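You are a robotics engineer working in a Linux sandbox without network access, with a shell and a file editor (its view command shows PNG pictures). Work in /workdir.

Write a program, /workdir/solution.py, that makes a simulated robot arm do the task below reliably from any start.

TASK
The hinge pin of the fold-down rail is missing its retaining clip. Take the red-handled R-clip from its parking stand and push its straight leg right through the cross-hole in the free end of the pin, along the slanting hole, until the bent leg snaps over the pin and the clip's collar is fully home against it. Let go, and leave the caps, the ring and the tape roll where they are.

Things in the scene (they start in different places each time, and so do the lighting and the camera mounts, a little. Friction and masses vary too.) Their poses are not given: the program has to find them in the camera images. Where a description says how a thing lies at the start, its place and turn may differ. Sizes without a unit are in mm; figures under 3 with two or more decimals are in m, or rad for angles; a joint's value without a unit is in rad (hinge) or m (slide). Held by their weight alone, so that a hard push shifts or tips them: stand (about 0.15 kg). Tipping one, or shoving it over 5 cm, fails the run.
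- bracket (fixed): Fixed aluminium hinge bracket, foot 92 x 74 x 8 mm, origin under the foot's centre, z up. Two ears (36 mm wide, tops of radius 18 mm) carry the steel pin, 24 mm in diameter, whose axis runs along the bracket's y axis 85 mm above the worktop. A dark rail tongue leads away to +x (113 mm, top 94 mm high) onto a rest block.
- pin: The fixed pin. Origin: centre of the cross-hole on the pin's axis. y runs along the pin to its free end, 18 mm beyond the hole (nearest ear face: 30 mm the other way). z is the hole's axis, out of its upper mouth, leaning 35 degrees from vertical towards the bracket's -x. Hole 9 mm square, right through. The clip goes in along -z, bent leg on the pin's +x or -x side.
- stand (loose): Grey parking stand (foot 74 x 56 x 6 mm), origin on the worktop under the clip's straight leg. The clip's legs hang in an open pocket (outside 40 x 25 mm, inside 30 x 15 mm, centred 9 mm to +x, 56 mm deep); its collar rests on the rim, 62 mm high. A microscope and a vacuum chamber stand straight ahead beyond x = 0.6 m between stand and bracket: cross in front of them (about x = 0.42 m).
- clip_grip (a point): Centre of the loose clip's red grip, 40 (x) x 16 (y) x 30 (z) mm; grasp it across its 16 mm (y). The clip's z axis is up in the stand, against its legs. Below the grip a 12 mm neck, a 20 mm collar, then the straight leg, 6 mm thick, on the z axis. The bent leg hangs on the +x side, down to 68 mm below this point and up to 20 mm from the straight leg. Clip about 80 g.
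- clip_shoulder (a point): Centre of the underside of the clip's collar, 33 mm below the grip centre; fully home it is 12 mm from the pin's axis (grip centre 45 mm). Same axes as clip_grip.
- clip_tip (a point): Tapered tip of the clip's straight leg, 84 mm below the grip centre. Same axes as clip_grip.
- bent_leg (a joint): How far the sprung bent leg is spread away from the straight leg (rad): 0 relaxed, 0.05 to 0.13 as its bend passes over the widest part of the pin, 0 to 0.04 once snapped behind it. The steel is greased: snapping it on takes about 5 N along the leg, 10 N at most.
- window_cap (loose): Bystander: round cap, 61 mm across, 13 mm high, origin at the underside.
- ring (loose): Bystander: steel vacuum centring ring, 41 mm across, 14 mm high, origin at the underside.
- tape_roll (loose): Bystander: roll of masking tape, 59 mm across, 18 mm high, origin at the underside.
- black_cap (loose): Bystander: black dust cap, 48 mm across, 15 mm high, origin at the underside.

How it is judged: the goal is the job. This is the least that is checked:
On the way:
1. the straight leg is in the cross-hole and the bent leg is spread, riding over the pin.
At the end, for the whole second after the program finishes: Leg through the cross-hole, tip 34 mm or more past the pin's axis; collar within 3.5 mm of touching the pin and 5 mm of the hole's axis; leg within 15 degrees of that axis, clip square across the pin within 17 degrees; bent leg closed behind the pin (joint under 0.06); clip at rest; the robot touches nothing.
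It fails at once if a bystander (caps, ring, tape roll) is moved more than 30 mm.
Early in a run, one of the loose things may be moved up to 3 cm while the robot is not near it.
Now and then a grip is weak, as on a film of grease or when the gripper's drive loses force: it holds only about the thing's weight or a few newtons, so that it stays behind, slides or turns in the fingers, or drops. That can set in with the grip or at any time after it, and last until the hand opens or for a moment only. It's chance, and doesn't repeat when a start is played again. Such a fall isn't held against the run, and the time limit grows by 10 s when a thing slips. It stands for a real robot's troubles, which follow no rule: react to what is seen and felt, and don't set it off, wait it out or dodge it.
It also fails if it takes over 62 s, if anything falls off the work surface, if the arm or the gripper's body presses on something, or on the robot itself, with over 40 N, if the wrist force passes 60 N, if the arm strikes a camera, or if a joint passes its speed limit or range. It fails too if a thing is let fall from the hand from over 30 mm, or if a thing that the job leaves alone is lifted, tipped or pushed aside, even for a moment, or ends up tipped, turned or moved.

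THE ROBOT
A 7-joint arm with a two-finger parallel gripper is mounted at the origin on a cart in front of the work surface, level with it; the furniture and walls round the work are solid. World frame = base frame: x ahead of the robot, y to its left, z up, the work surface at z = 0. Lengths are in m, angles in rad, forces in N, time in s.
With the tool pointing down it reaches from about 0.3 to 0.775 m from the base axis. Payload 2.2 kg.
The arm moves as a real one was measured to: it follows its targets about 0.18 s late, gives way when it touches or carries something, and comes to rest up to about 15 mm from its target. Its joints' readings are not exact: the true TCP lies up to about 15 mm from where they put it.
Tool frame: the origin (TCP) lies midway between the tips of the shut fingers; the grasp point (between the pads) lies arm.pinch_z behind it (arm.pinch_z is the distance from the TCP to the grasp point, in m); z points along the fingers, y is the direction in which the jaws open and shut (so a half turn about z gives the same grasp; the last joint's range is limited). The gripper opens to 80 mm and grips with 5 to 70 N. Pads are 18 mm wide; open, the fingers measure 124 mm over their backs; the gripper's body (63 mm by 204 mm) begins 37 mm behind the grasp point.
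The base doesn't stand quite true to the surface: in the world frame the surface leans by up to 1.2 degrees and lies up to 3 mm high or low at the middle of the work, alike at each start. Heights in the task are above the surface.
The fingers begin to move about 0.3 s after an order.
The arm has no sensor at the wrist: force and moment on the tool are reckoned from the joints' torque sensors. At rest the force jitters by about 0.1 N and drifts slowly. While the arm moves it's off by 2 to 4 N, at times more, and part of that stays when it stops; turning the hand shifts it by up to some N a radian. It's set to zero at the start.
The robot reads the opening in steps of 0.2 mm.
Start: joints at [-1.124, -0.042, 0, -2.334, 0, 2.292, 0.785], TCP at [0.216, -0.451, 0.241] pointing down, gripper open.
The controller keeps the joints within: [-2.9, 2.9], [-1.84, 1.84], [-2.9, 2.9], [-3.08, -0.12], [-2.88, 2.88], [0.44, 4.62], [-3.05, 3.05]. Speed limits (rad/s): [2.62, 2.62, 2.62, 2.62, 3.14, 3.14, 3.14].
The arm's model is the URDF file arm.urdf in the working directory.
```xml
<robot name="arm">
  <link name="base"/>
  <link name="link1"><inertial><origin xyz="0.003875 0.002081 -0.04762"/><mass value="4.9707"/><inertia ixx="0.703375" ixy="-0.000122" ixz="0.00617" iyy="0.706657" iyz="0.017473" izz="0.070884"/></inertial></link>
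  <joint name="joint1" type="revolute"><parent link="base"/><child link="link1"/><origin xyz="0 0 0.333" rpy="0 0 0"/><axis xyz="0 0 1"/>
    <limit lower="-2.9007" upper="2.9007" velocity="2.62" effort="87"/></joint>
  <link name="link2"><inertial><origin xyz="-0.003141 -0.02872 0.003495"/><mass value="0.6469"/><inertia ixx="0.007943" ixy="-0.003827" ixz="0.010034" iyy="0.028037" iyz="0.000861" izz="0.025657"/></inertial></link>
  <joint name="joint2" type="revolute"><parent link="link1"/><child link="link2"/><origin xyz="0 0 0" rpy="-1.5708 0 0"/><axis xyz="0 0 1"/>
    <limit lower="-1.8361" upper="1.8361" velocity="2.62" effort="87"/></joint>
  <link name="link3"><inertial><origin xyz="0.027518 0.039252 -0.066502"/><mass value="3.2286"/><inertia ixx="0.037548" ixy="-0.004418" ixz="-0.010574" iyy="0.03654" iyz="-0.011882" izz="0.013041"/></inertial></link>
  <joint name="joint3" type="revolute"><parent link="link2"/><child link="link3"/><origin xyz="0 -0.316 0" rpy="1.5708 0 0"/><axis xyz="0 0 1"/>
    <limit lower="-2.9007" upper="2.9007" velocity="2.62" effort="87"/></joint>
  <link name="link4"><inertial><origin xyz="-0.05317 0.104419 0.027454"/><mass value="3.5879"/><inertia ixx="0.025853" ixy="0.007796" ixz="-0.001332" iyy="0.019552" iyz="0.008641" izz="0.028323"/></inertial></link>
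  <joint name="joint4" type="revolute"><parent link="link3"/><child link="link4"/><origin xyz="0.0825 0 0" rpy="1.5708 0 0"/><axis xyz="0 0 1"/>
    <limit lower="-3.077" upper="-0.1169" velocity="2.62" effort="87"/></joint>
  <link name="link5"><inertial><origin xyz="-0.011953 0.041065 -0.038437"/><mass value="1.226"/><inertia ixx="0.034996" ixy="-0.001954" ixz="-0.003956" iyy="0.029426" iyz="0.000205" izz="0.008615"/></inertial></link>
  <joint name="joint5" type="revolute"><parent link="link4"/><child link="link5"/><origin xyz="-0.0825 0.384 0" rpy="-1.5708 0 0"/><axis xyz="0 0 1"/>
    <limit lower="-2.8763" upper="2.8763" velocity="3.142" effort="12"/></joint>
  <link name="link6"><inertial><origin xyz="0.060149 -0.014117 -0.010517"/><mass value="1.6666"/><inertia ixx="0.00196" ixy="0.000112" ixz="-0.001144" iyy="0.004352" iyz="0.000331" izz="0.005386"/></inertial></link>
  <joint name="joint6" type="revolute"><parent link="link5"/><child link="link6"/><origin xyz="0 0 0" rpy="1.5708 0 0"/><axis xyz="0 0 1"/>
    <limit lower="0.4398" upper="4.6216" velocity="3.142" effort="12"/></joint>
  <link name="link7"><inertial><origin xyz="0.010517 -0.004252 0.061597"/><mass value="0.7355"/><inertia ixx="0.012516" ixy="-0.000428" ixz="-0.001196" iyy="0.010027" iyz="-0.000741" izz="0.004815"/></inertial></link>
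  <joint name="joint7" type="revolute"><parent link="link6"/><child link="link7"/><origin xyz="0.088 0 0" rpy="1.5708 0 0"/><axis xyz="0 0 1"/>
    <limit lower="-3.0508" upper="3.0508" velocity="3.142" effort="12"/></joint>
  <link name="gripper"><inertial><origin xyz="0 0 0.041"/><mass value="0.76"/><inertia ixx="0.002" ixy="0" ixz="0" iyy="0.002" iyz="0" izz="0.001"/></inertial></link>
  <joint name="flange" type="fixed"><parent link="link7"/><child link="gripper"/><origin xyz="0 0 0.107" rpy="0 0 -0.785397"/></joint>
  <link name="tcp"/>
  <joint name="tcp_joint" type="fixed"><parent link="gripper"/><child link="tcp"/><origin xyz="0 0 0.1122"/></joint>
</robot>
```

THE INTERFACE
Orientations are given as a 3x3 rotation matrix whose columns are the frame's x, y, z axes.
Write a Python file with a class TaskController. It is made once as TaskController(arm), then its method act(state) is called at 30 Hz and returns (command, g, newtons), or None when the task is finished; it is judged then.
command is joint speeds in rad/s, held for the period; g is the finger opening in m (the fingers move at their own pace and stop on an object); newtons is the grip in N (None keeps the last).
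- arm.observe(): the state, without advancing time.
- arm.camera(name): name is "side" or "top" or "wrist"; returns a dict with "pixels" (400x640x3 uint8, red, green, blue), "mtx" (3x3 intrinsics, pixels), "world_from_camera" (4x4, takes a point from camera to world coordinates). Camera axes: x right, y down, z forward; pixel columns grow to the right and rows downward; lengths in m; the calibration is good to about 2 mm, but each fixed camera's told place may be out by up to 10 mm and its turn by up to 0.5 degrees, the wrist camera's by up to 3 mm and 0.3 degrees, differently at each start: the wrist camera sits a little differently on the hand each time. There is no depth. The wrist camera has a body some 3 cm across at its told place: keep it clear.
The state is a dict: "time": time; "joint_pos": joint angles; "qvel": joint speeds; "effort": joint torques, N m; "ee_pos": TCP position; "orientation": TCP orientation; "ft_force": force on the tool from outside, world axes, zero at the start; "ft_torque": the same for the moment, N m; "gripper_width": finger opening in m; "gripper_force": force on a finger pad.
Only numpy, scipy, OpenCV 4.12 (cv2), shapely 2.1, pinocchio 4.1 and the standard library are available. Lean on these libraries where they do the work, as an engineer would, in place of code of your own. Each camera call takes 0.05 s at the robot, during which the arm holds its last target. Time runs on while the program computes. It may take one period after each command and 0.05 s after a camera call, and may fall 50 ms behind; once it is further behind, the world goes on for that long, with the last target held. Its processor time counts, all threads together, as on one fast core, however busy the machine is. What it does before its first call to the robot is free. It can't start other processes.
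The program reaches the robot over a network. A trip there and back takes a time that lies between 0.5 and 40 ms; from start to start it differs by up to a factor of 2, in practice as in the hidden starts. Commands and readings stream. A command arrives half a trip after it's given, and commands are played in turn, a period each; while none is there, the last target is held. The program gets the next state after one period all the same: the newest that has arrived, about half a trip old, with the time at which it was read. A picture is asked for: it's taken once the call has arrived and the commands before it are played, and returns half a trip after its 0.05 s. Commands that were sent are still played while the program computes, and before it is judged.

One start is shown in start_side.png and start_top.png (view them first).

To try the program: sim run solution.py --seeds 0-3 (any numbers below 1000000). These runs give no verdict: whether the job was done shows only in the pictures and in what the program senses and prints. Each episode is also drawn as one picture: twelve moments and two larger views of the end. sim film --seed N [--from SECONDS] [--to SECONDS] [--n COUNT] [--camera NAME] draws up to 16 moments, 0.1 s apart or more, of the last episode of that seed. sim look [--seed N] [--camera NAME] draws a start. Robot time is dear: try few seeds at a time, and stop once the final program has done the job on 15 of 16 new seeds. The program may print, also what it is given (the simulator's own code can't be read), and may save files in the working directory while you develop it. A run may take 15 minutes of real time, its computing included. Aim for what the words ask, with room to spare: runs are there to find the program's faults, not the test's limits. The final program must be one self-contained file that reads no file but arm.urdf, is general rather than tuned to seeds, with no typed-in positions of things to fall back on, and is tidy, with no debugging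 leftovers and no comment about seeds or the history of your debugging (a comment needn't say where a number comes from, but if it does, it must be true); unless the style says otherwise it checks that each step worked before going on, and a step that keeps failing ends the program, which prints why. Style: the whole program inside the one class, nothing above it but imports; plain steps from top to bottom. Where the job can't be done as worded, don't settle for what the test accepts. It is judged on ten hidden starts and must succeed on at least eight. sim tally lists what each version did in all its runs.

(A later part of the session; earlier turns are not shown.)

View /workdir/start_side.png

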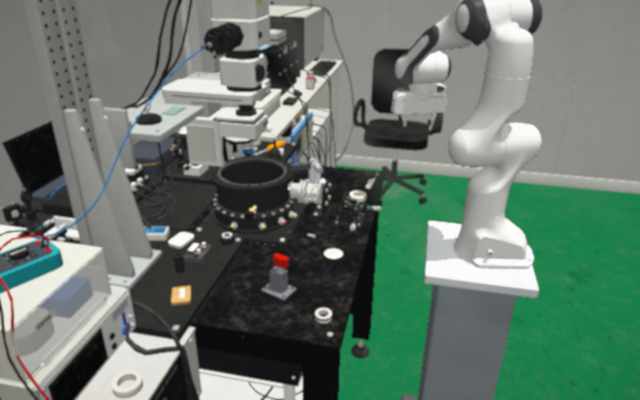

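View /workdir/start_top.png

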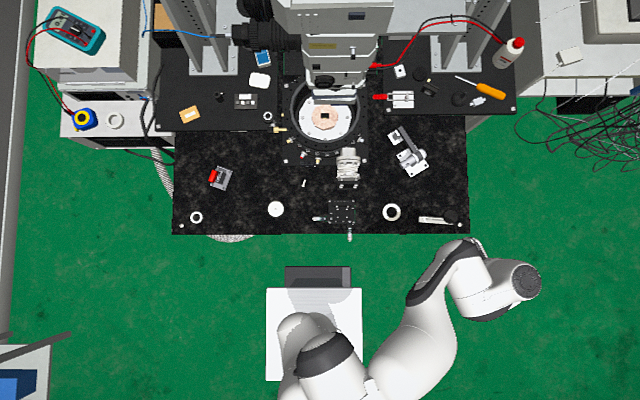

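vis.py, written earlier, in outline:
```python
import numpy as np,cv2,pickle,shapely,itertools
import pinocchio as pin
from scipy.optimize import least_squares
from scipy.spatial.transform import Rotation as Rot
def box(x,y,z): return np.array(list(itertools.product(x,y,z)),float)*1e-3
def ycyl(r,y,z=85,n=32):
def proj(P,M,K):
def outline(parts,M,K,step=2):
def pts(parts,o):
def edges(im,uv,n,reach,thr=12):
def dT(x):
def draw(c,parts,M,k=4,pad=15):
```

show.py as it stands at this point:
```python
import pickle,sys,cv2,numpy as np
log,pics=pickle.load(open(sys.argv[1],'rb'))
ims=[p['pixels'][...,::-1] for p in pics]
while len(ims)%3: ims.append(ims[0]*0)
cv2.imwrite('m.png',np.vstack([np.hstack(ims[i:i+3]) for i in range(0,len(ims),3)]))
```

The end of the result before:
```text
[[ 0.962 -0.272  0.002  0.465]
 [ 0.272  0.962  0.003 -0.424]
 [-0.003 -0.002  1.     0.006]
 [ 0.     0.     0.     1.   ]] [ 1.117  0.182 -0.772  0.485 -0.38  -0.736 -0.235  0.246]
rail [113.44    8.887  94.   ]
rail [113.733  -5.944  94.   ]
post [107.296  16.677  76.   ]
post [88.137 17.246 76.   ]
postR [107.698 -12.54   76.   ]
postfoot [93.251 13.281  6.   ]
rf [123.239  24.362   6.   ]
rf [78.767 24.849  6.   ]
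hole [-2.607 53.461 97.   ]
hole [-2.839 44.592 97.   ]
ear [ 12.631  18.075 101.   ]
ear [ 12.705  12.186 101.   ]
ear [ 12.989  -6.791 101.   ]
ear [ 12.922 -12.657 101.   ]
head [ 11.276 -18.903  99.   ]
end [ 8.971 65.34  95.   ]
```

```bash
cd /workdir; cat > fitb.py <<'E'
from vis import *
import sys
log,pics=pickle.load(open('d/p1.pkl','rb'));cs=pics[1:6]
G=dict(end=65,ear=17,head=24,hr=15,rail=7.5,px0=88,px1=108,pw=15,ph=76,fx0=78,fx1=122,fw=23,fh=6,rx=113,er=18,pr=12,rz=76)
def model(g):
    return [box((-46,46),(-37,37),(0,8)),box((g['fx0'],g['fx1']),(-g['fw'],g['fw']),(0,g['fh'])),box((g['px0'],g['px1']),(-g['pw'],g['pw']),(6,g['ph'])),
     box((0,g['rx']),(-g['rail'],g['rail']),(g['rz'],94)),ycyl(g['hr'],(-g['head'],-g['ear'])),np.vstack([ycyl(g['er'],(-g['ear'],g['ear'])),box((-18,18),(-g['ear'],g['ear']),(8,))]),ycyl(g['pr'],(g['ear'],g['end']))]
T=np.load('d/T0.npy');Ms=[np.linalg.inv(c['world_from_camera'])@T for c in cs];K=cs[0]['mtx'];g0=np.array(list(G.values()),float);g=g0.copy()
for it,reach in enumerate((6,5,4,3,2,2,2)):
    parts=model(dict(zip(G,g)));obs=[]
    for c,M in zip(cs,Ms):
        o=outline(parts,M,K);uv,ok=edges(c['pixels'].min(2).astype(np.float32),proj(pts(parts,o),M,K),o[:,4:],reach,25);obs.append((o[ok],uv[ok]))
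    def res(x):
        p=model(dict(zip(G,x[:len(g)])))
        return np.concatenate([((proj(pts(p,o),M@dT(x[len(g)+6*i:][:6]),K)-uv)*o[:,4:]).sum(1) for i,((o,uv),M) in enumerate(zip(obs,Ms))]+[(x[:len(g)]-g0)*(.2 if it>1 else 20)])
    r=least_squares(res,np.r_[g,np.zeros(6*len(cs))],loss='cauchy',f_scale=.4,x_scale='jac',max_nfev=30);g=r.x[:len(g)];Ms=[M@dT(r.x[len(g)+6*i:][:6]) for i,M in enumerate(Ms)]
    print(np.median(abs(r.fun)))
print({k:round(float(v),2) for k,v in zip(G,g)})
for c,M in zip(cs,Ms):
    W=c['world_from_camera']@M;print((W@[0,.047,.085,1])[:3]*1e3,Rot.from_matrix(W[:3,:3]).as_euler('ZYX',degrees=True))
tile([draw(c,parts,M) for c,M in list(zip(cs,Ms))[:4]],2)
E
python3 fitb.py
```

View /workdir/m.png

```text
1.6023019799509761
0.2113898648121395
0.18089471596173268
0.16698750528614958
0.1672339376896646
0.1638766695528857
0.16139229941978267
{'end': 64.0, 'ear': 15.86, 'head': 22.81, 'hr': 15.87, 'rail': 7.78, 'px0': 90.56, 'px1': 110.01, 'pw': 14.96, 'ph': 71.93, 'fx0': 79.5, 'fx1': 121.62, 'fw': 25.07, 'fh': 8.61, 'rx': 112.56, 'er': 18.02, 'pr': 12.06, 'rz': 95.23}
[ 454.757 -377.991   96.466] [15.502 -0.872 -2.075]
[ 450.304 -376.469   91.022] [15.413  0.339 -1.765]
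[ 451.234 -375.892   92.133] [15.437  0.322 -1.812]
[ 452.103 -375.381   92.997] [15.474  0.284 -1.881]
[ 450.043 -374.941   89.844] [15.455  0.466 -1.688]
```

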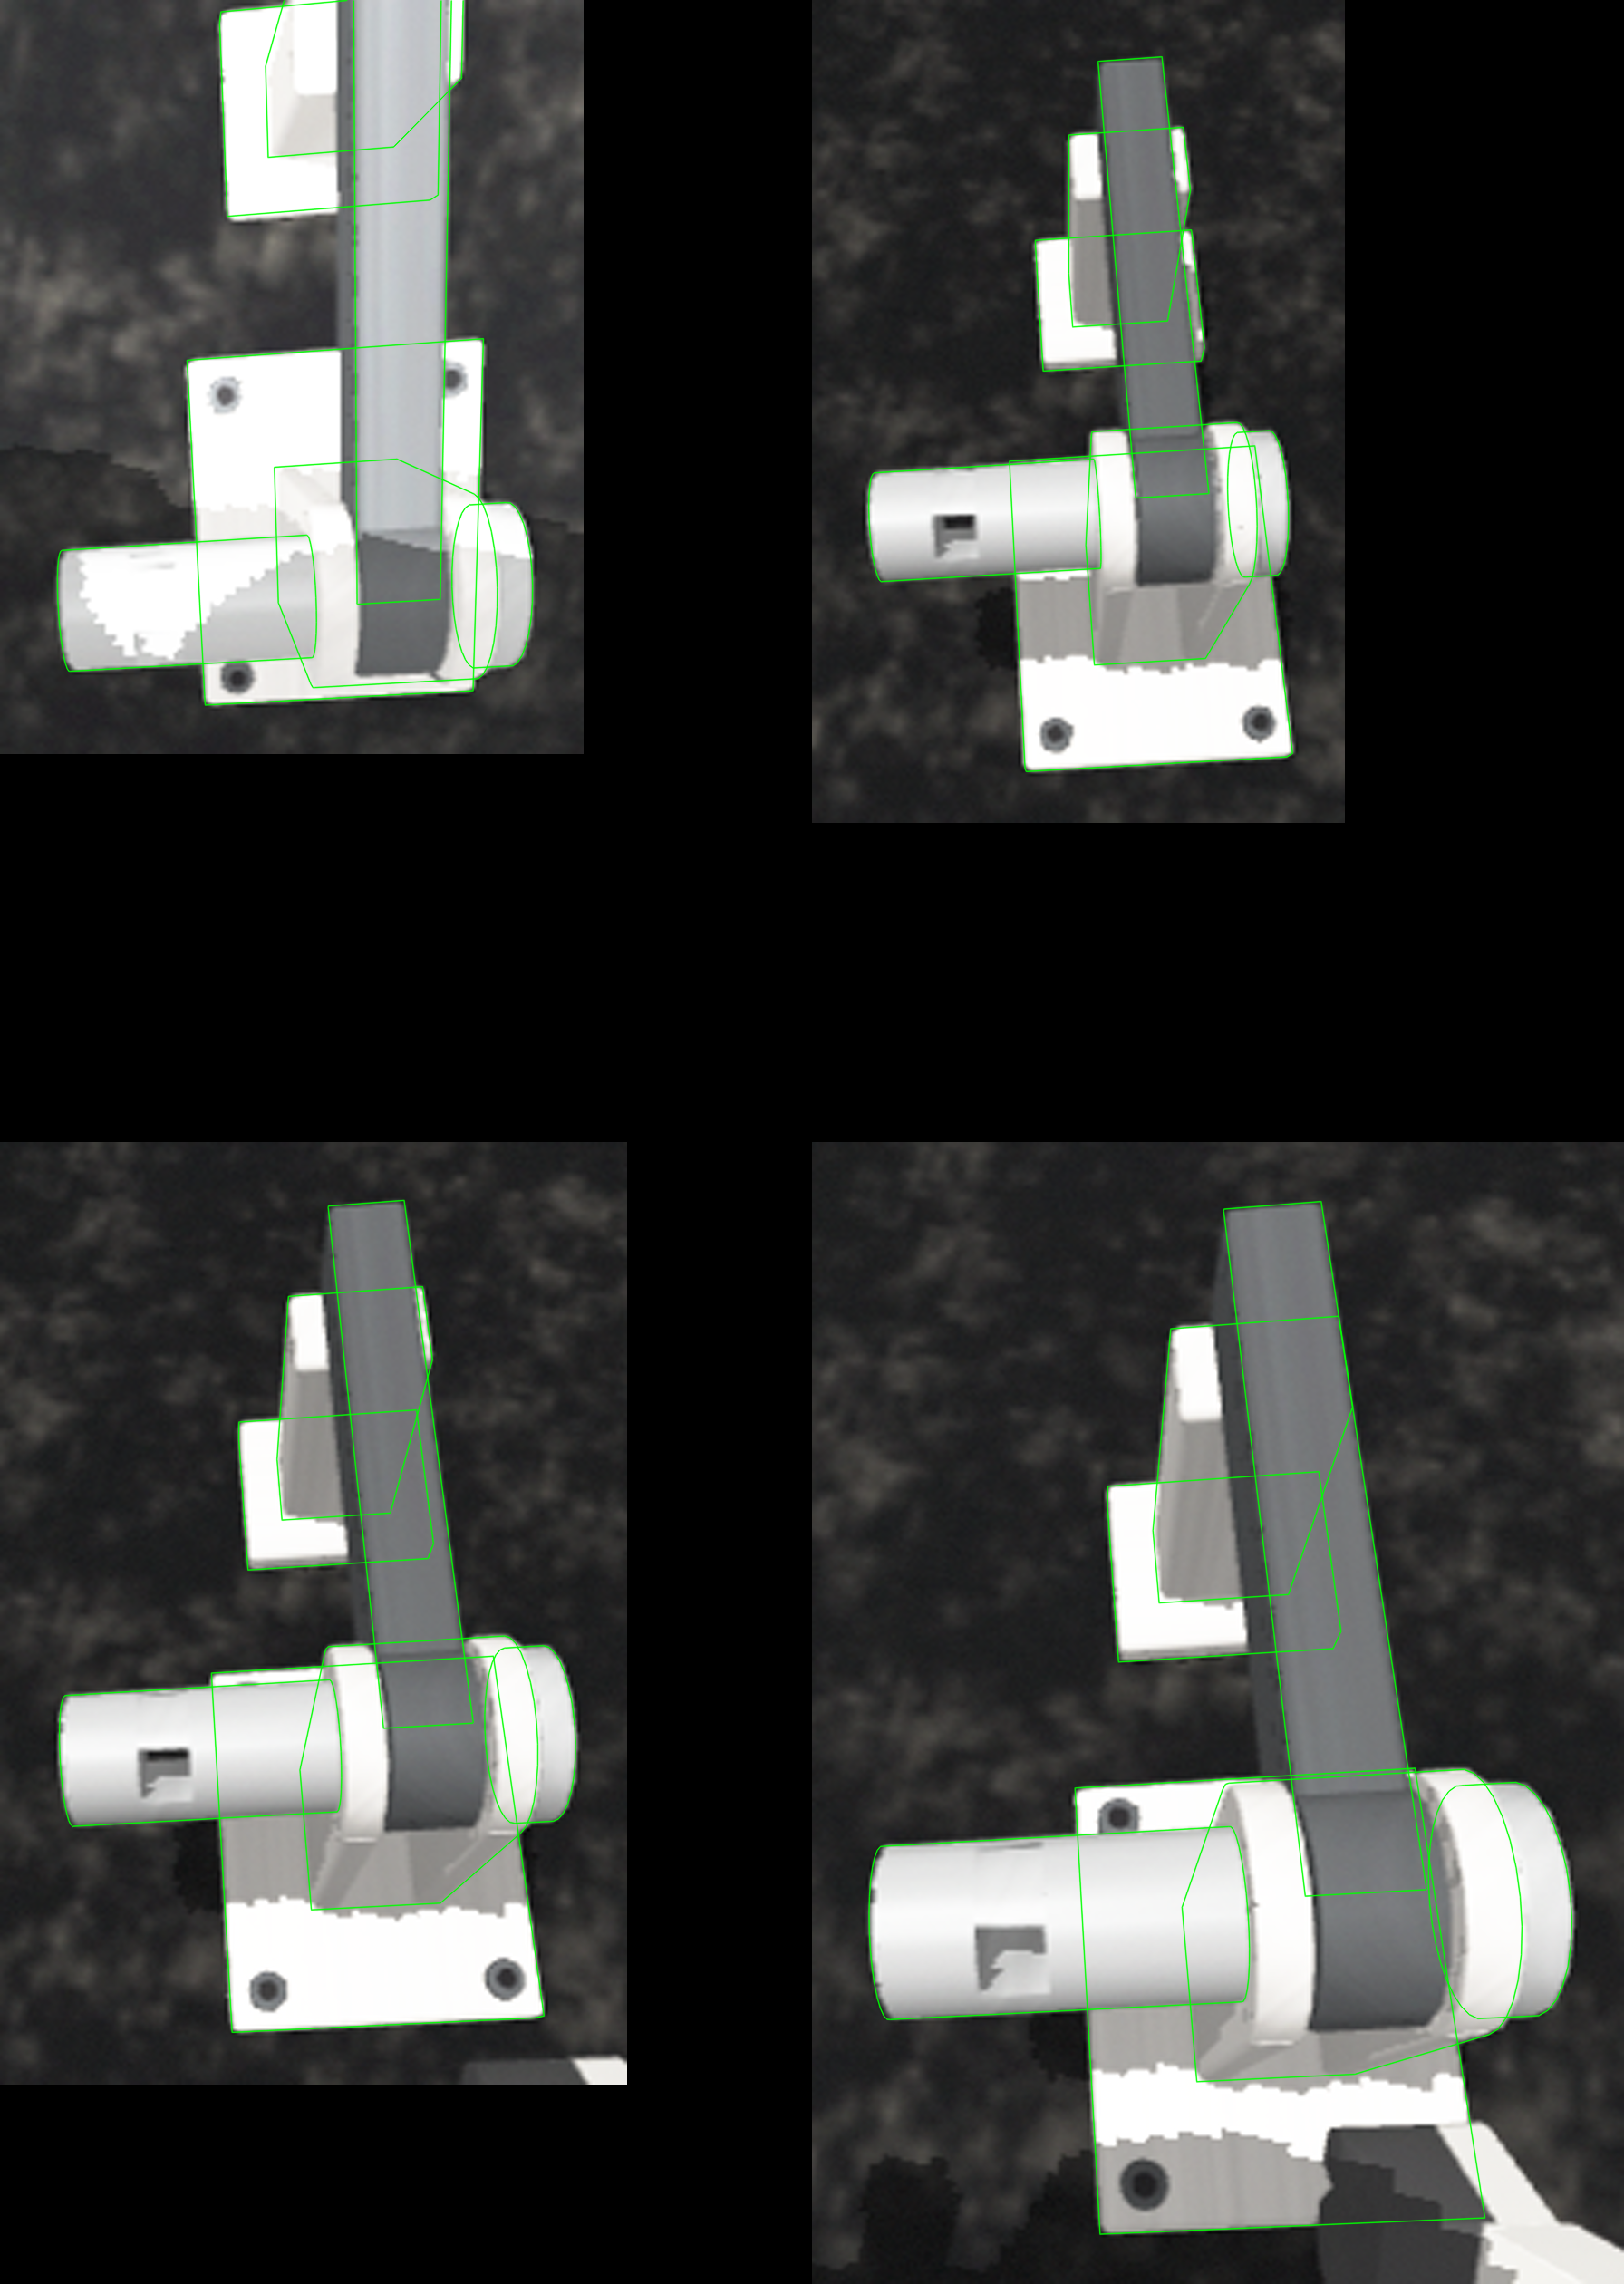

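```bash
cd /workdir; cat > fitg.py <<'E'
from vis import *
log,pics=pickle.load(open('d/p1.pkl','rb'));cs=pics[6:9]
def rbox(h,r):
    d=np.array([(np.cos(a)*np.cos(b),np.sin(a)*np.cos(b),np.sin(b)) for a in np.linspace(0,np.pi/2,4) for b in np.linspace(0,np.pi/2,4)])
    return np.vstack([(np.array(h)-r+r*d)*s for s in itertools.product((-1,1),repeat=3)])*1e-3
def red(c):
    p=c['pixels'].astype(np.float32);return p[...,0]-p[...,1:].max(2)
K=cs[0]['mtx'];Ms=[]
for c in cs:
    n,l,st,ce=cv2.connectedComponentsWithStats((red(c)>60).astype(np.uint8));k=st[1:,4].argmax()+1
    W=c['world_from_camera'];d=W[:3,:3]@np.linalg.solve(K,[*ce[k],1]);p=W[:3,3]+d*(.098-W[2,3])/d[2];Ms.append(np.linalg.inv(W)@dT([*p,0,0,.22]))
g=np.array([20,8,15,4.]);g0=g.copy()
for it,reach in enumerate((6,5,4,3,2,2,2)):
    parts=[rbox(g[:3],g[3])];obs=[]
    for c,M in zip(cs,Ms):
        o=outline(parts,M,K);uv,ok=edges(red(c),proj(pts(parts,o),M,K),o[:,4:],reach,25);obs.append((o[ok],uv[ok]))
    def res(x):
        p=[rbox(x[:3],x[3])]
        return np.concatenate([np.r_[((proj(pts(p,o),M@dT(x[len(g)+6*i:][:6]),K)-uv)*o[:,4:]).sum(1),x[4+6*i:][3:5]*(300 if it<3 else 30)] for i,((o,uv),M) in enumerate(zip(obs,Ms))]+[(x[:len(g)]-g0)*([10,3,3,.1] if it>1 else 20)])
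    r=least_squares(res,np.r_[g,np.zeros(6*len(cs))],loss='soft_l1',f_scale=.4,x_scale='jac',max_nfev=30);g=r.x[:len(g)];Ms=[M@dT(r.x[len(g)+6*i:][:6]) for i,M in enumerate(Ms)]
    print(np.median(abs(r.fun)),g)
for c,M in zip(cs,Ms):
    W=c['world_from_camera']@M;print(W[:3,3]*1e3,Rot.from_matrix(W[:3,:3]).as_euler('ZYX',degrees=True))
tile([draw(c,parts,M,6) for c,M in list(zip(cs,Ms))[:4]],3)
E
python3 fitg.py
```

View /workdir/m.png

```text
0.2538940274360275 [19.973  8.426 15.004  4.614]
0.2486841898714996 [19.972  8.416 15.004  4.673]
0.18303471216329228 [19.984  8.491 16.315  5.408]
0.17382016913607742 [19.985  8.461 15.59   5.465]
0.1657423719216817 [19.985  8.462 15.411  5.476]
0.18340003659421666 [19.986  8.462 15.325  5.48 ]
0.17213330975218563 [19.986  8.468 15.285  5.469]
[471.415 285.363 105.241] [14.133 -1.165 -1.106]
[469.602 286.205 102.566] [13.736 -3.404 -1.539]
[470.081 285.397 101.883] [13.51  -1.343 -0.549]
```

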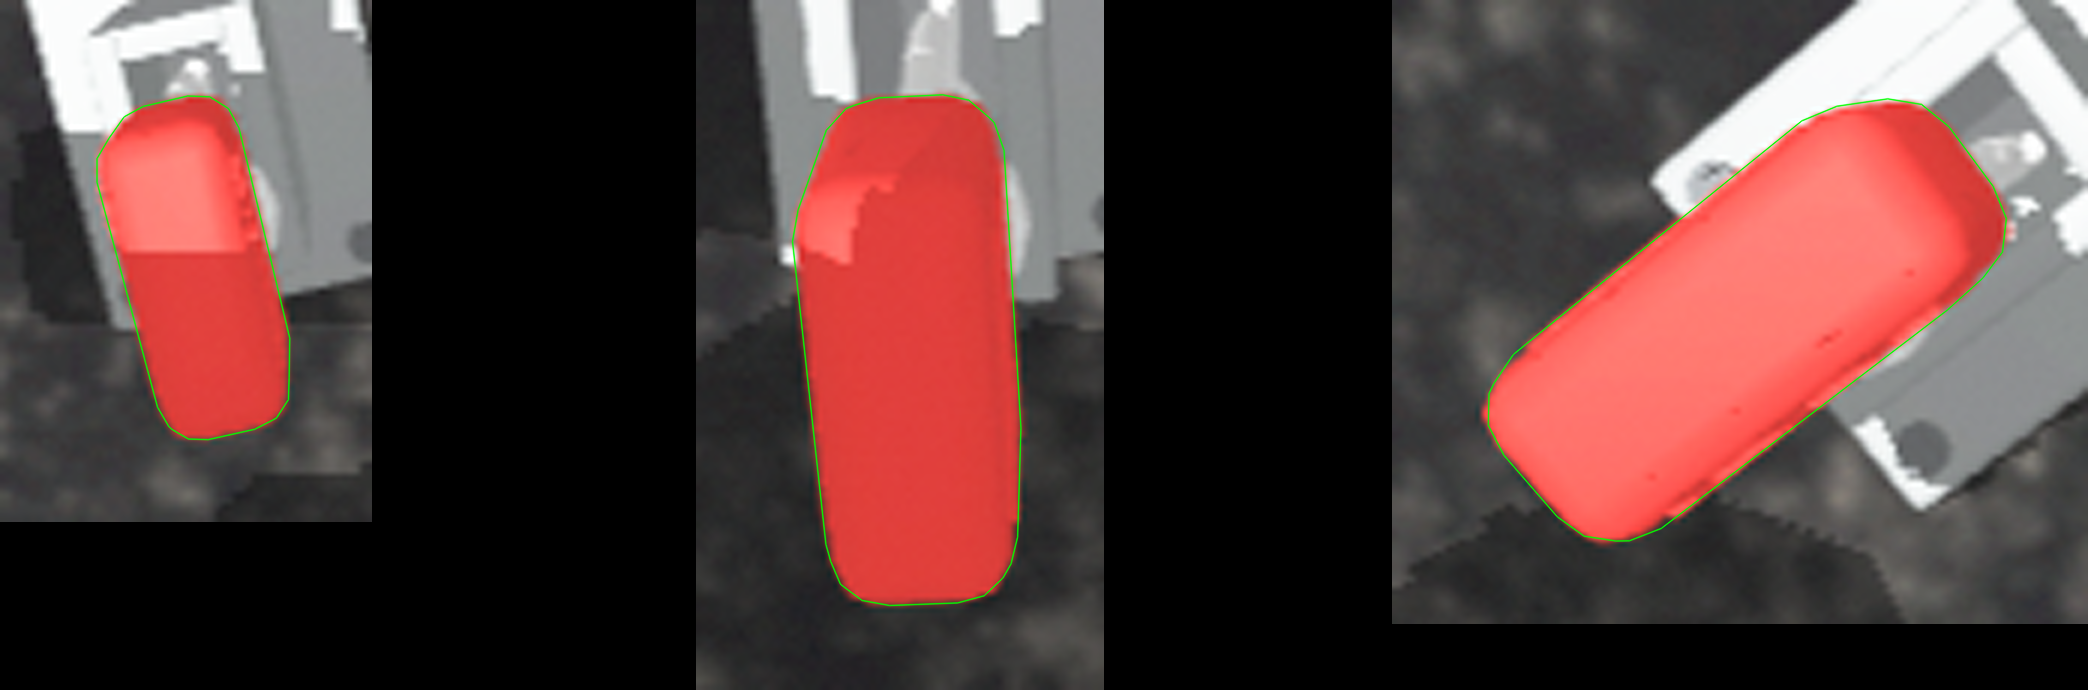

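```bash
cd /workdir; cat base.txt > p2.py; cat >> p2.py <<'E'
KQ=np.array([40,30,50,25,35,25,10.]);FC=np.array([.77,1.13,.61,.89,.81,.53,.42]);OFF=np.array([-.33,-.58,-.22,.61,-.1,0,0]);DQ=np.array([4.3,5.6,6,5.3,3.2,2.3,1.1])
class TaskController(Base):
    name='p2'
    def step(s,r):
        if not hasattr(s,'I'): s.I=OFF.copy(); s.c=s.q.copy(); s.h=[s.q.copy()]*3
        J=pin.computeFrameJacobian(s.m,s.d,r,s.m.getFrameId('gripper'),pin.LOCAL_WORLD_ALIGNED)
        K=np.diag(KQ)+J.T@np.diag([360]*3+[11]*3)@J; D=np.diag(DQ)+J.T@np.diag([33]*3+[1.4]*3)@J
        vr=(r-s.q)*30; s.q=r.copy(); e=s.h.pop(0)-s.st['joint_pos']; s.h.append(r.copy())
        s.I+=1.5*FC*np.clip(e/.004,-1,1)/30/(1+(np.abs(vr).max()/.1)**2)
        tau=.8*FC*np.clip(e/.0012+vr/.02,-1,1)+s.I+.7*D@vr
        c=r+.5*e+np.linalg.solve(K,tau); v=np.clip((c-s.c)*30,-2.2,2.2); s.c+=v/30
        yield v
    def run(s):
        yield from s.move(s.pose([.42,-.2,.26],0),1.5)
        k=np.array([.470,.2857,.102]);y=np.radians(13.8)
        yield from s.move(s.pose(k+[0,0,.06],y),2.2); yield from s.wait(.7); s.snap('stand')
        yield from s.move(s.pose(k+[0,0,.025],y),.6); yield from s.wait(.7); s.snap('stand')
        yield from s.move(s.pose(k+[0,0,-.0088],y),.7); yield from s.wait(.7); s.snap('stand')
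        s.g=0; s.N=50; yield from s.wait(1.3); s.snap('held')
        yield from s.move(s.pose(k+[0,0,.08],y),1.2); yield from s.wait(.5); s.snap('held')
        yield from s.move(s.pose([.42,.2,.26],0),1)
        yield from s.move(s.pose([.40,-.25,.26],0),1.8)
        yaw=np.radians(15.45); R=Rot.from_euler('z',yaw).as_matrix()
        hole=np.array([.4515,-.3768,.092]); ax=R@[-np.sin(.611),0,np.cos(.611)]
        for d in (.05,.02,.008):
            yield from s.move(s.pose(hole+ax*(d+.012+.0752),yaw,.611),1.5 if d>.04 else .6); yield from s.wait(.8); s.snap('tilt')
        for dv in ([.002,0,0],[0,.002,0],[0,0,.002],[-.002,-.002,-.002]):
            T=s.fk(s.q); T[:3,3]+=dv
            yield from s.move(T,.2); yield from s.wait(.6)
        s.snap('tilt')
E
sim run p2.py --seeds 0; python3 show.py d/p2.pkl;python3 -c "
import pickle,cv2,numpy as np
exec(open('base.txt').read())
b=Base(None)
log,pics=pickle.load(open('d/p2.pkl','rb'))
for i,(st,q) in enumerate(log):
  if i%6==0:
    T=b.fk(log[max(0,i-3)][1]); print(i,round(st['time'],2),(T[:3,3]*1e3).round(1),((st['ee_pos']-T[:3,3])*1e3).round(1),np.round((st['joint_pos']-log[max(0,i-3)][1])*1e3),st['ft_force'].round(1),round(st['gripper_width'],4),round(st['gripper_force']))
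"
```

View /workdir/m.png

```text
seed 0: ran (22.97 s)
  peaks (forces smoothed over 0.04 s; joint_speed as a share of its limit): {'wrist_N': 2.21, 'joint_speed': 0.65}
seed 0 drawn, picture: /workdir/pics/film_4_0.png
1 run
0 0.0 [ 215.5 -449.8  240.4] [-0. -0.  0.] [0. 0. 0. 0. 0. 0. 0.] [0. 0. 0.] 0.0805 0
6 0.2 [ 216.1 -449.2  240.4] [-0.4 -0.5 -0.1] [-1.  1. -1.  1. -0. -0.  1.] [-0.7 -0.3 -0.2] 0.0805 0
12 0.4 [ 227.4 -435.4  241.5] [-2.9 -4.  -1.9] [-6. 11. -3.  8. -1. -1. -4.] [-1.6 -1.7  0. ] 0.0801 0
18 0.6 [ 258.4 -397.4  244.5] [ 0.1 -3.  -2. ] [-2. 13. -1.  9. -2. -1. -3.] [-1.9 -1.5 -0.6] 0.0801 0
24 0.8 [ 305.  -340.5  249. ] [3.8 2.4 0. ] [ 6.  1.  4.  1. -0.  2.  2.] [-2.4  0.  -0.6] 0.0801 0
30 1.0 [ 355.1 -279.3  253.8] [3.5 6.3 1.6] [10. -8.  7. -5.  0.  1.  5.] [-3.7  0.1 -0.4] 0.0801 0
36 1.2 [ 395.1 -230.4  257.6] [2.6 7.6 0.6] [11. -9.  7. -8. -0.  5.  8.] [-3.1  0.3 -0.9] 0.0801 0
42 1.4 [ 416.1 -204.8  259.6] [2.  5.7 0.7] [ 8. -6.  6. -5. -2.  4.  8.] [-4.   0.6 -1.4] 0.0801 0
48 1.6 [ 420. -200.  260.] [ 0.2  0.3 -0.3] [-1.  0.  2. -1. -1.  1. -1.] [-4.5 -0.6 -0.7] 0.0801 0
54 1.8 [ 420.3 -196.8  259.4] [-0.3 -2.7 -0.2] [-3.  4. -3.  4.  1. -2. -7.] [-4.  -1.8 -0.9] 0.0801 0
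60 2.0 [ 422.2 -178.2  255.6] [ 1.  -3.4 -0.1] [ -4.  11.  -4.  12.   3.  -9. -12.] [-4.9 -2.2 -1.2] 0.0801 0
66 2.2 [ 426.4 -137.4  247.4] [ 1.8 -0.6 -0.6] [-1. 10. -1.  9.  3. -6. -6.] [-5.5 -1.7 -0.3] 0.0801 0
72 2.4 [432.8 -75.3 234.8] [1.  2.3 0.2] [ 3.  3.  1.  4.  4. -5. -2.] [-5.  -1.9 -1. ] 0.0801 0
78 2.6 [440.8   1.7 219.3] [-1.2  4.1  2. ] [ 6. -9.  4. -2.  4. -5.  3.] [-4.9 -2.4 -0.9] 0.0801 0
84 2.8 [449.2  84.  202.7] [-3.8  5.8  2. ] [  9. -17.   7.  -9.   8.  -1.   5.] [-5.  -2.6 -0.9] 0.0801 0
90 3.0 [457.2 161.  187.2] [-3.6  5.   2.5] [  8. -15.   7.  -6.  -2.  -1.  11.] [-4.9 -1.9 -1.1] 0.0801 0
96 3.2 [463.6 223.1 174.6] [-1.2  4.   0.6] [ 5. -1.  4. -0. -7.  3. 11.] [-5.5 -1.8 -0.6] 0.0801 0
102 3.4 [467.8 263.9 166.4] [-0.6  4.  -2.7] [ 7. 13. -1.  6. -4.  2.  4.] [-6.  -1.5 -0.5] 0.0801 0
108 3.6 [469.7 282.5 162.6] [-0.3  3.3 -1.7] [ 7. 10. -3.  7.  1. -1. -1.] [-5.5 -1.4 -1.6] 0.0801 0
114 3.8 [470.  285.7 162. ] [0.6 0.1 0.7] [ 1. -1. -1.  2.  0. -1. -1.] [-5.6 -2.6 -1.2] 0.0801 0
120 4.0 [470.  285.7 162. ] [ 0.7 -0.9  0.4] [-1. -1. -1.  1.  0. -1. -1.] [-6.  -2.  -0.8] 0.0801 0
126 4.2 [470.  285.7 162. ] [ 0.5 -1.   0.2] [-1. -1. -1.  0.  0. -1. -0.] [-5.6 -1.8 -0.7] 0.0801 0
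132 4.4 [470.  285.7 162. ] [ 0.5 -1.   0.2] [-1. -1. -1.  0.  0. -1. -0.] [-5.6 -1.8 -1. ] 0.0801 0
138 4.65 [470.  285.7 160.8] [ 0.6 -0.9  1.2] [-2. -3.  0.  1.  1. -3. -0.] [-5.7 -2.1 -0.6] 0.0801 0
144 4.85 [470.  285.7 144.5] [ 0.5 -1.1  4.7] [ -1. -14.   2.  -3.  -1.  -4.   4.] [-5.2 -2.7  0.2] 0.0801 0
150 5.05 [470.  285.7 128.2] [-1.1 -0.5 -4. ] [ 2.  7. -4. -4. -8.  8.  6.] [-4.9 -2.3 -0.9] 0.0801 0
156 5.25 [470.  285.7 127. ] [ 0.2 -0.2 -5.1] [ 1. 14. -4.  1. -7.  9.  4.] [-5.6 -3.2 -0.7] 0.0801 0
162 5.45 [470.  285.7 127. ] [ 1.1 -0.   1.9] [ 1. -3. -0.  3. -1. -4.  3.] [-5.2 -2.5 -0.3] 0.0801 0
168 5.65 [470.  285.7 127. ] [-0.3 -0.2  1.2] [ 1. -3.  1.  0.  2. -5. -1.] [-5.5 -2.4 -0.7] 0.0801 0
174 5.91 [470.  285.7 127. ] [-0.4  0.6 -0.1] [ 0.  0.  0. -0.  2.  1. -1.] [-4.9 -2.4 -0.6] 0.0801 0
180 6.11 [470.  285.7 122.1] [ 0.5 -0.5  2.4] [-4. -6.  3. -1.  6. -2. -8.] [-5.2 -1.5 -0.4] 0.0801 0
186 6.31 [470.  285.7 105.6] [ 0.6 -1.2  2.1] [-3. -7.  1. -4.  2.  2. -7.] [-5.2 -1.6  0.2] 0.0801 0
192 6.51 [470.  285.7  94. ] [-1.9 -0.4 -5.5] [-0. 11. -3. -3. -3.  9. -3.] [-6.1 -2.6 -0.8] 0.0801 0
198 6.71 [470.  285.7  93.2] [ 0.9  0.2 -2.6] [-0.  8. -2.  3. -3.  6. -1.] [-5.2 -1.4 -0.9] 0.0801 0
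204 6.91 [470.  285.7  93.2] [ 1.2 -0.3  1.1] [-0. -1.  0.  3. -2. -3.  1.] [-6.  -1.2 -0.8] 0.0801 0
210 7.11 [470.  285.7  93.2] [ 0.  -0.5  0.4] [-0. -1.  0.  1.  0. -3.  1.] [-6.2 -1.2 -0.9] 0.0801 0
216 7.36 [470.  285.7  93.2] [ 0.1 -0.1  0.4] [-0. -1.  0. -0.  0. -1.  1.] [-5.5 -1.7 -0.9] 0.0801 0
222 7.56 [470.  285.7  93.2] [ 0.1 -0.   0.4] [-0. -1.  0. -0.  0. -0.  1.] [-5.2 -1.9 -0.8] 0.0801 0
228 7.76 [470.  285.7  93.2] [ 0.1 -0.   0.3] [-0. -1.  0. -0.  0. -0.  1.] [-5.  -1.5 -1. ] 0.0642 0
234 7.96 [470.  285.7  93.2] [ 0.1 -0.   0.3] [-0. -1.  0. -0.  0. -0.  1.] [-5.  -1.7 -1. ] 0.0443 0
240 8.16 [470.  285.7  93.2] [ 0.1 -0.   0.3] [-0. -1.  0. -0.  0. -0.  0.] [-4.8 -1.3 -0.8] 0.0243 0
246 8.36 [470.  285.7  93.2] [ 0.1 -0.   0.3] [-0. -1.  0. -0.  0. -0.  0.] [-5.1 -1.9 -0.4] 0.0157 50
252 8.56 [470.  285.7  93.2] [ 0.1 -0.   0.3] [-0. -1.  0. -0.  0. -0.  0.] [-5.1 -1.7 -0.3] 0.0157 50
258 8.81 [470.  285.7  93.7] [ 0.1 -0.  -0.2] [ 1.  0. -1.  0. -1.  0.  0.] [-5.  -2.  -0.3] 0.0157 50
264 9.01 [470.  285.7 102.4] [-0.4  1.3 -5.7] [ 4. 15. -6.  3. -1. 11. -2.] [-6.1 -2.9 -2.2] 0.0157 50
270 9.21 [470.  285.7 124. ] [ 0.8  1.4 -5.4] [-0. 19. -3.  7.  2.  7. -6.] [-5.3 -2.6 -1.8] 0.0157 50
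276 9.41 [470.  285.7 151.2] [1.4 1.1 0.4] [-1.  4.  1.  5.  6. -0. -7.] [-6.  -2.6 -1.6] 0.0157 50
282 9.61 [470.  285.7 172.8] [-0.3  1.   2.2] [ 1. -6.  1. -0.  7. -1. -5.] [-5.7 -2.9 -0.9] 0.0157 50
288 9.81 [470.  285.7 181.5] [-0.6  0.2  0.7] [-0. -4.  1. -3.  3.  3. -2.] [-5.2 -3.4 -1.3] 0.0157 50
294 10.01 [470.  285.7 182. ] [-1.4  0.  -2.2] [-1.  3.  1. -4.  1.  3. -1.] [-5.8 -3.7 -1. ] 0.0157 50
300 10.21 [470.  285.7 182. ] [-1.  -0.1 -1.7] [-1.  4.  1. -1.  1. -0. -1.] [-5.4 -3.1 -1. ] 0.0157 50
306 10.46 [470.  285.7 182. ] [-0.3 -0.  -1.1] [-1.  3.  1.  1.  1. -1. -1.] [-5.2 -3.1 -1. ] 0.0157 50
312 10.66 [467.1 280.7 186.5] [ 1.4  2.5 -3.4] [ 5. 18. -3. 10. -8. -0.  6.] [-3.8 -2.2 -1.8] 0.0157 50
318 10.86 [454.1 258.5 206.8] [ 3.   3.6 -5.8] [-1. 37. -0. 19. -4. -3.  3.] [-4.9 -0.5 -2.1] 0.0157 50
324 11.06 [435.9 227.2 235.2] [ 2.1 -0.9  0.2] [-13.  10.   5.  11.   9. -11.  -9.] [-4.6 -2.2 -0.6] 0.0157 50
330 11.26 [422.9 205.  255.5] [-3.6 -1.4  6.4] [ -4. -32.   7.  -6.   8. -15.  -2.] [-6.4 -2.3 -0.6] 0.0157 50
336 11.46 [420. 200. 260.] [-3.2 -0.4  3.3] [ -1. -22.   6.  -8.   2.  -5.   2.] [-4.6 -1.5 -1.9] 0.0157 50
342 11.66 [419.8 194.8 260. ] [-0.5  2.1 -2.6] [ 0. 10.  4.  2. -3.  1.  3.] [-4.6  0.4 -1.6] 0.0157 50
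348 11.86 [418.5 165.6 260. ] [ 2.7  4.5 -1.8] [  1.  21.   5.  13. -10.   1.   7.] [-4.3  0.6 -1.9] 0.0157 50
354 12.06 [415.8 105.6 260. ] [ 1.9  0.8 -1. ] [-2. 11.  2.  7. -6.  0. -2.] [-4.2  0.6 -1.9] 0.0157 50
360 12.26 [412.1  21.5 260. ] [-0.2 -2.8  0.5] [ -5.  -2.  -1.   0.  -2.  -2. -12.] [-5.8 -0.  -1.9] 0.0157 50
366 12.46 [407.9 -71.5 260. ] [-2.7 -5.9  1.3] [-10.  -8.  -4.  -5.  -4.  -2. -16.] [-5.2 -1.7 -1.2] 0.0157 50
372 12.66 [ 404.2 -155.6  260. ] [-3.4 -7.1 -0. ] [-12.  -2.  -5.  -2.  -4.   2. -17.] [-4.2 -2.4 -1.4] 0.0157 50
378 12.86 [ 401.5 -215.6  260. ] [-1.3 -7.5 -2.4] [-10.  13.  -6.   8.  -3.   2. -14.] [-4.8 -3.1 -1.1] 0.0157 50
384 13.06 [ 400.2 -244.8  260. ] [ 0.5 -5.7 -3.3] [-5. 17. -6.  9. -1.  4. -8.] [-3.5 -2.3 -1.5] 0.0157 50
390 13.26 [ 400. -250.  260.] [ 0.5 -0.2 -1.6] [ 1.  6. -1.  3. -0. -0. -0.] [-4.8 -1.7 -1.8] 0.0157 50
396 13.46 [ 399.5 -252.8  258.9] [1.1 2.  0.1] [ 2.  2.  4.  4. -6. -7.  9.] [-5.8 -0.6 -1.2] 0.0157 50
402 13.66 [ 397.  -268.   253.2] [1.8 3.3 1.3] [ 4. -3.  4.  1. -2. -4.  6.] [-4.4 -0.7 -1.5] 0.0157 50
408 13.86 [ 392.3 -296.9  242.3] [-0.9  1.   1. ] [-1. -7.  1. -6.  6.  2. -9.] [-4.7 -0.6 -0.5] 0.0157 50
414 14.06 [ 386.3 -333.1  228.7] [-2.6  0.5 -0.5] [  0.  -6.  -4. -10.  18.   4. -24.] [-5.7 -0.6 -2.4] 0.0157 50
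420 14.26 [ 380.7 -366.8  216.1] [-2.8  0.2 -2.4] [ -1.  -0.  -3.  -8.  21.   2. -30.] [-5.1 -1.5 -3.1] 0.0157 50
426 14.46 [ 377.  -389.2  207.6] [-2.7 -2.3 -3.2] [ -7.   9.  -3.   3.   9.  -8. -20.] [-4.7 -3.1 -3.8] 0.0157 50
432 14.66 [ 375.7 -397.4  204.5] [-1.9 -1.7 -3.3] [-5.  8. -1.  3.  1. -4. -7.] [-4.6 -2.3 -4.2] 0.0157 50
438 14.86 [ 375.6 -397.8  204.4] [ 1.1  1.2 -0.8] [ 3.  2. -1.  1. -1. -2. -2.] [-4.  -2.3 -3.5] 0.0157 50
444 15.06 [ 375.6 -397.8  204.4] [ 0.2  1.1 -0.1] [ 2. -1. -0. -2. -1. -0.  1.] [-4.3 -2.6 -3.7] 0.0157 50
450 15.26 [ 375.6 -397.8  204.4] [-0.1  0.9 -0.1] [ 1. -1. -0. -2. -1. -0.  1.] [-4.6 -2.5 -3.2] 0.0157 50
456 15.46 [ 375.6 -397.8  204.4] [-0.1  0.9 -0.1] [ 1. -1. -0. -2. -1. -0.  1.] [-4.6 -2.6 -3.2] 0.0157 50
462 15.72 [ 376.2 -397.6  203.5] [-0.4  0.7  0.5] [ 1. -3. -1. -2. -1. -1.  2.] [-4.2 -2.4 -2.9] 0.0157 50
468 15.92 [ 383.9 -395.5  192.1] [-1.8  0.9  3.5] [ -4. -12.   2.  -8.   1.  -1.   4.] [-5.  -1.1 -2.9] 0.0157 50
474 16.12 [ 391.6 -393.3  180.7] [ 1.3  2.6 -3.4] [ 3.  5.  4. -3.  5.  7.  0.] [-4.4 -1.4 -3.7] 0.0157 50
480 16.32 [ 392.2 -393.2  179.8] [ 1.8  0.3 -4.5] [ 2. 12.  3.  4.  4.  6. -1.] [-5.1 -2.  -3. ] 0.0157 50
486 16.52 [ 392.2 -393.2  179.8] [ 0.4 -1.2  1.2] [-3.  0.  1.  3.  1. -3. -1.] [-3.7 -2.1 -3.7] 0.0157 50
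492 16.72 [ 392.2 -393.2  179.8] [-0.4  0.9  0. ] [-2. -2.  1. -2. -1. -3. -1.] [-4.6 -1.3 -4.3] 0.0157 50
498 16.92 [ 392.2 -393.2  179.8] [-0.3  0.9 -0.2] [-1. -1.  1. -2. -1. -1. -1.] [-3.9 -2.  -3.9] 0.0157 50
504 17.17 [ 392.5 -393.1  179.5] [-0.6  0.6  0. ] [-1. -2.  1. -2. -2. -0. -0.] [-4.2 -2.2 -3.6] 0.0157 50
510 17.37 [ 395.5 -392.3  174.9] [-1.3  0.6  1.3] [ 2. -6. -3. -4. -4. -1.  5.] [-4.3 -3.1 -3.3] 0.0157 50
516 17.57 [ 398.6 -391.4  170.3] [ 0.4  0.5 -1.7] [1. 3. 1. 0. 1. 3. 0.] [-4.9 -2.8 -5.1] 0.0157 50
522 17.77 [ 398.9 -391.3  170. ] [ 0.9 -0.1 -2.6] [ 1.  7.  1.  3.  2.  3. -2.] [-5.6 -2.4 -4.5] 0.0157 50
528 17.97 [ 398.9 -391.3  170. ] [ 1.1 -0.6 -0.8] [ 1.  4.  1.  3.  2.  2. -2.] [-4.7 -2.  -4.1] 0.0157 50
534 18.17 [ 398.9 -391.3  170. ] [ 0.8  0.3 -0.4] [ 1.  2.  1.  1.  2.  1. -2.] [-4.  -1.8 -4.1] 0.0157 50
540 18.37 [ 398.9 -391.3  170. ] [ 0.2  0.7 -0.2] [ 1. -1.  1. -1.  1.  1. -2.] [-4.5 -2.8 -4. ] 0.0157 50
546 18.62 [ 399.9 -391.3  170. ] [-0.9  0.7 -0.2] [-0. -2. -0. -3. -0. -0. -1.] [-4.4 -2.7 -3.8] 0.0157 50
552 18.82 [ 400.9 -391.3  170. ] [-1.5  0.5  0.2] [-1. -3. -1. -4. -0. -1. -0.] [-4.6 -2.4 -4. ] 0.0157 50
558 19.02 [ 400.9 -391.3  170. ] [-0.6  0.   0.4] [-0. -2. -1. -2. -0. -1. -0.] [-4.  -3.1 -3.9] 0.0157 50
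564 19.22 [ 400.9 -391.3  170. ] [-0.2 -0.5 -0.4] [-0.  2. -1.  1. -0. -1. -0.] [-3.9 -2.2 -4. ] 0.0157 50
570 19.42 [ 400.9 -390.3  170. ] [ 0.  -1.2 -0.4] [-1.  3. -1.  4. -1. -2.  0.] [-4.2 -2.4 -3.9] 0.0157 50
576 19.62 [ 400.9 -389.3  170. ] [ 1.  -0.7 -0.6] [ 0.  5. -0.  5. -3. -3.  0.] [-3.2 -1.5 -3.1] 0.0157 50
582 19.82 [ 400.9 -389.3  170. ] [ 0.1 -0.3 -0.2] [ 0.  1. -0.  1. -1. -0.  0.] [-3.7 -2.  -2.9] 0.0157 50
588 20.02 [ 400.9 -389.3  170. ] [-0.4  0.2  0.5] [ 0. -2. -0. -2. -0.  0.  0.] [-3.7 -1.6 -3.1] 0.0157 50
594 20.22 [ 400.9 -389.3  171. ] [-0.4  0.2 -0.5] [ 0.  0.  0. -1.  2.  1. -1.] [-3.9 -1.6 -2.9] 0.0157 50
600 20.42 [ 400.9 -389.3  172. ] [-0.2  0.  -0.7] [-0.  1.  0. -1.  4.  3. -1.] [-3.5 -2.1 -3.2] 0.0157 50
606 20.62 [ 400.9 -389.3  172. ] [-0.1  0.   0.6] [-0. -2.  0. -1. -1.  1.  2.] [-2.9 -2.  -3.5] 0.0157 50
612 20.82 [ 400.9 -389.3  172. ] [-0.   0.3  0.5] [-0. -2.  0. -1. -1.  0.  2.] [-3.  -1.9 -3.5] 0.0157 50
618 21.02 [ 399.9 -390.3  171. ] [0.7 1.1 1.2] [ 1. -4.  1. -2. -2.  1.  6.] [-2.9 -1.6 -3.1] 0.0157 50
624 21.22 [ 398.9 -391.3  170. ] [-0.4  0.5  0.1] [-1. -2.  1. -2. -3. -0.  5.] [-3.7 -1.7 -2.4] 0.0157 50
630 21.42 [ 398.9 -391.3  170. ] [ 0.1 -0.3 -0.4] [-1.  2.  0.  1.  1. -1. -1.] [-4.1 -1.1 -2.1] 0.0157 50
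636 21.62 [ 398.9 -391.3  170. ] [ 0.1 -0.3 -0.4] [-1.  2.  0.  1.  1. -1. -1.] [-4.  -1.1 -2.6] 0.0157 50
```

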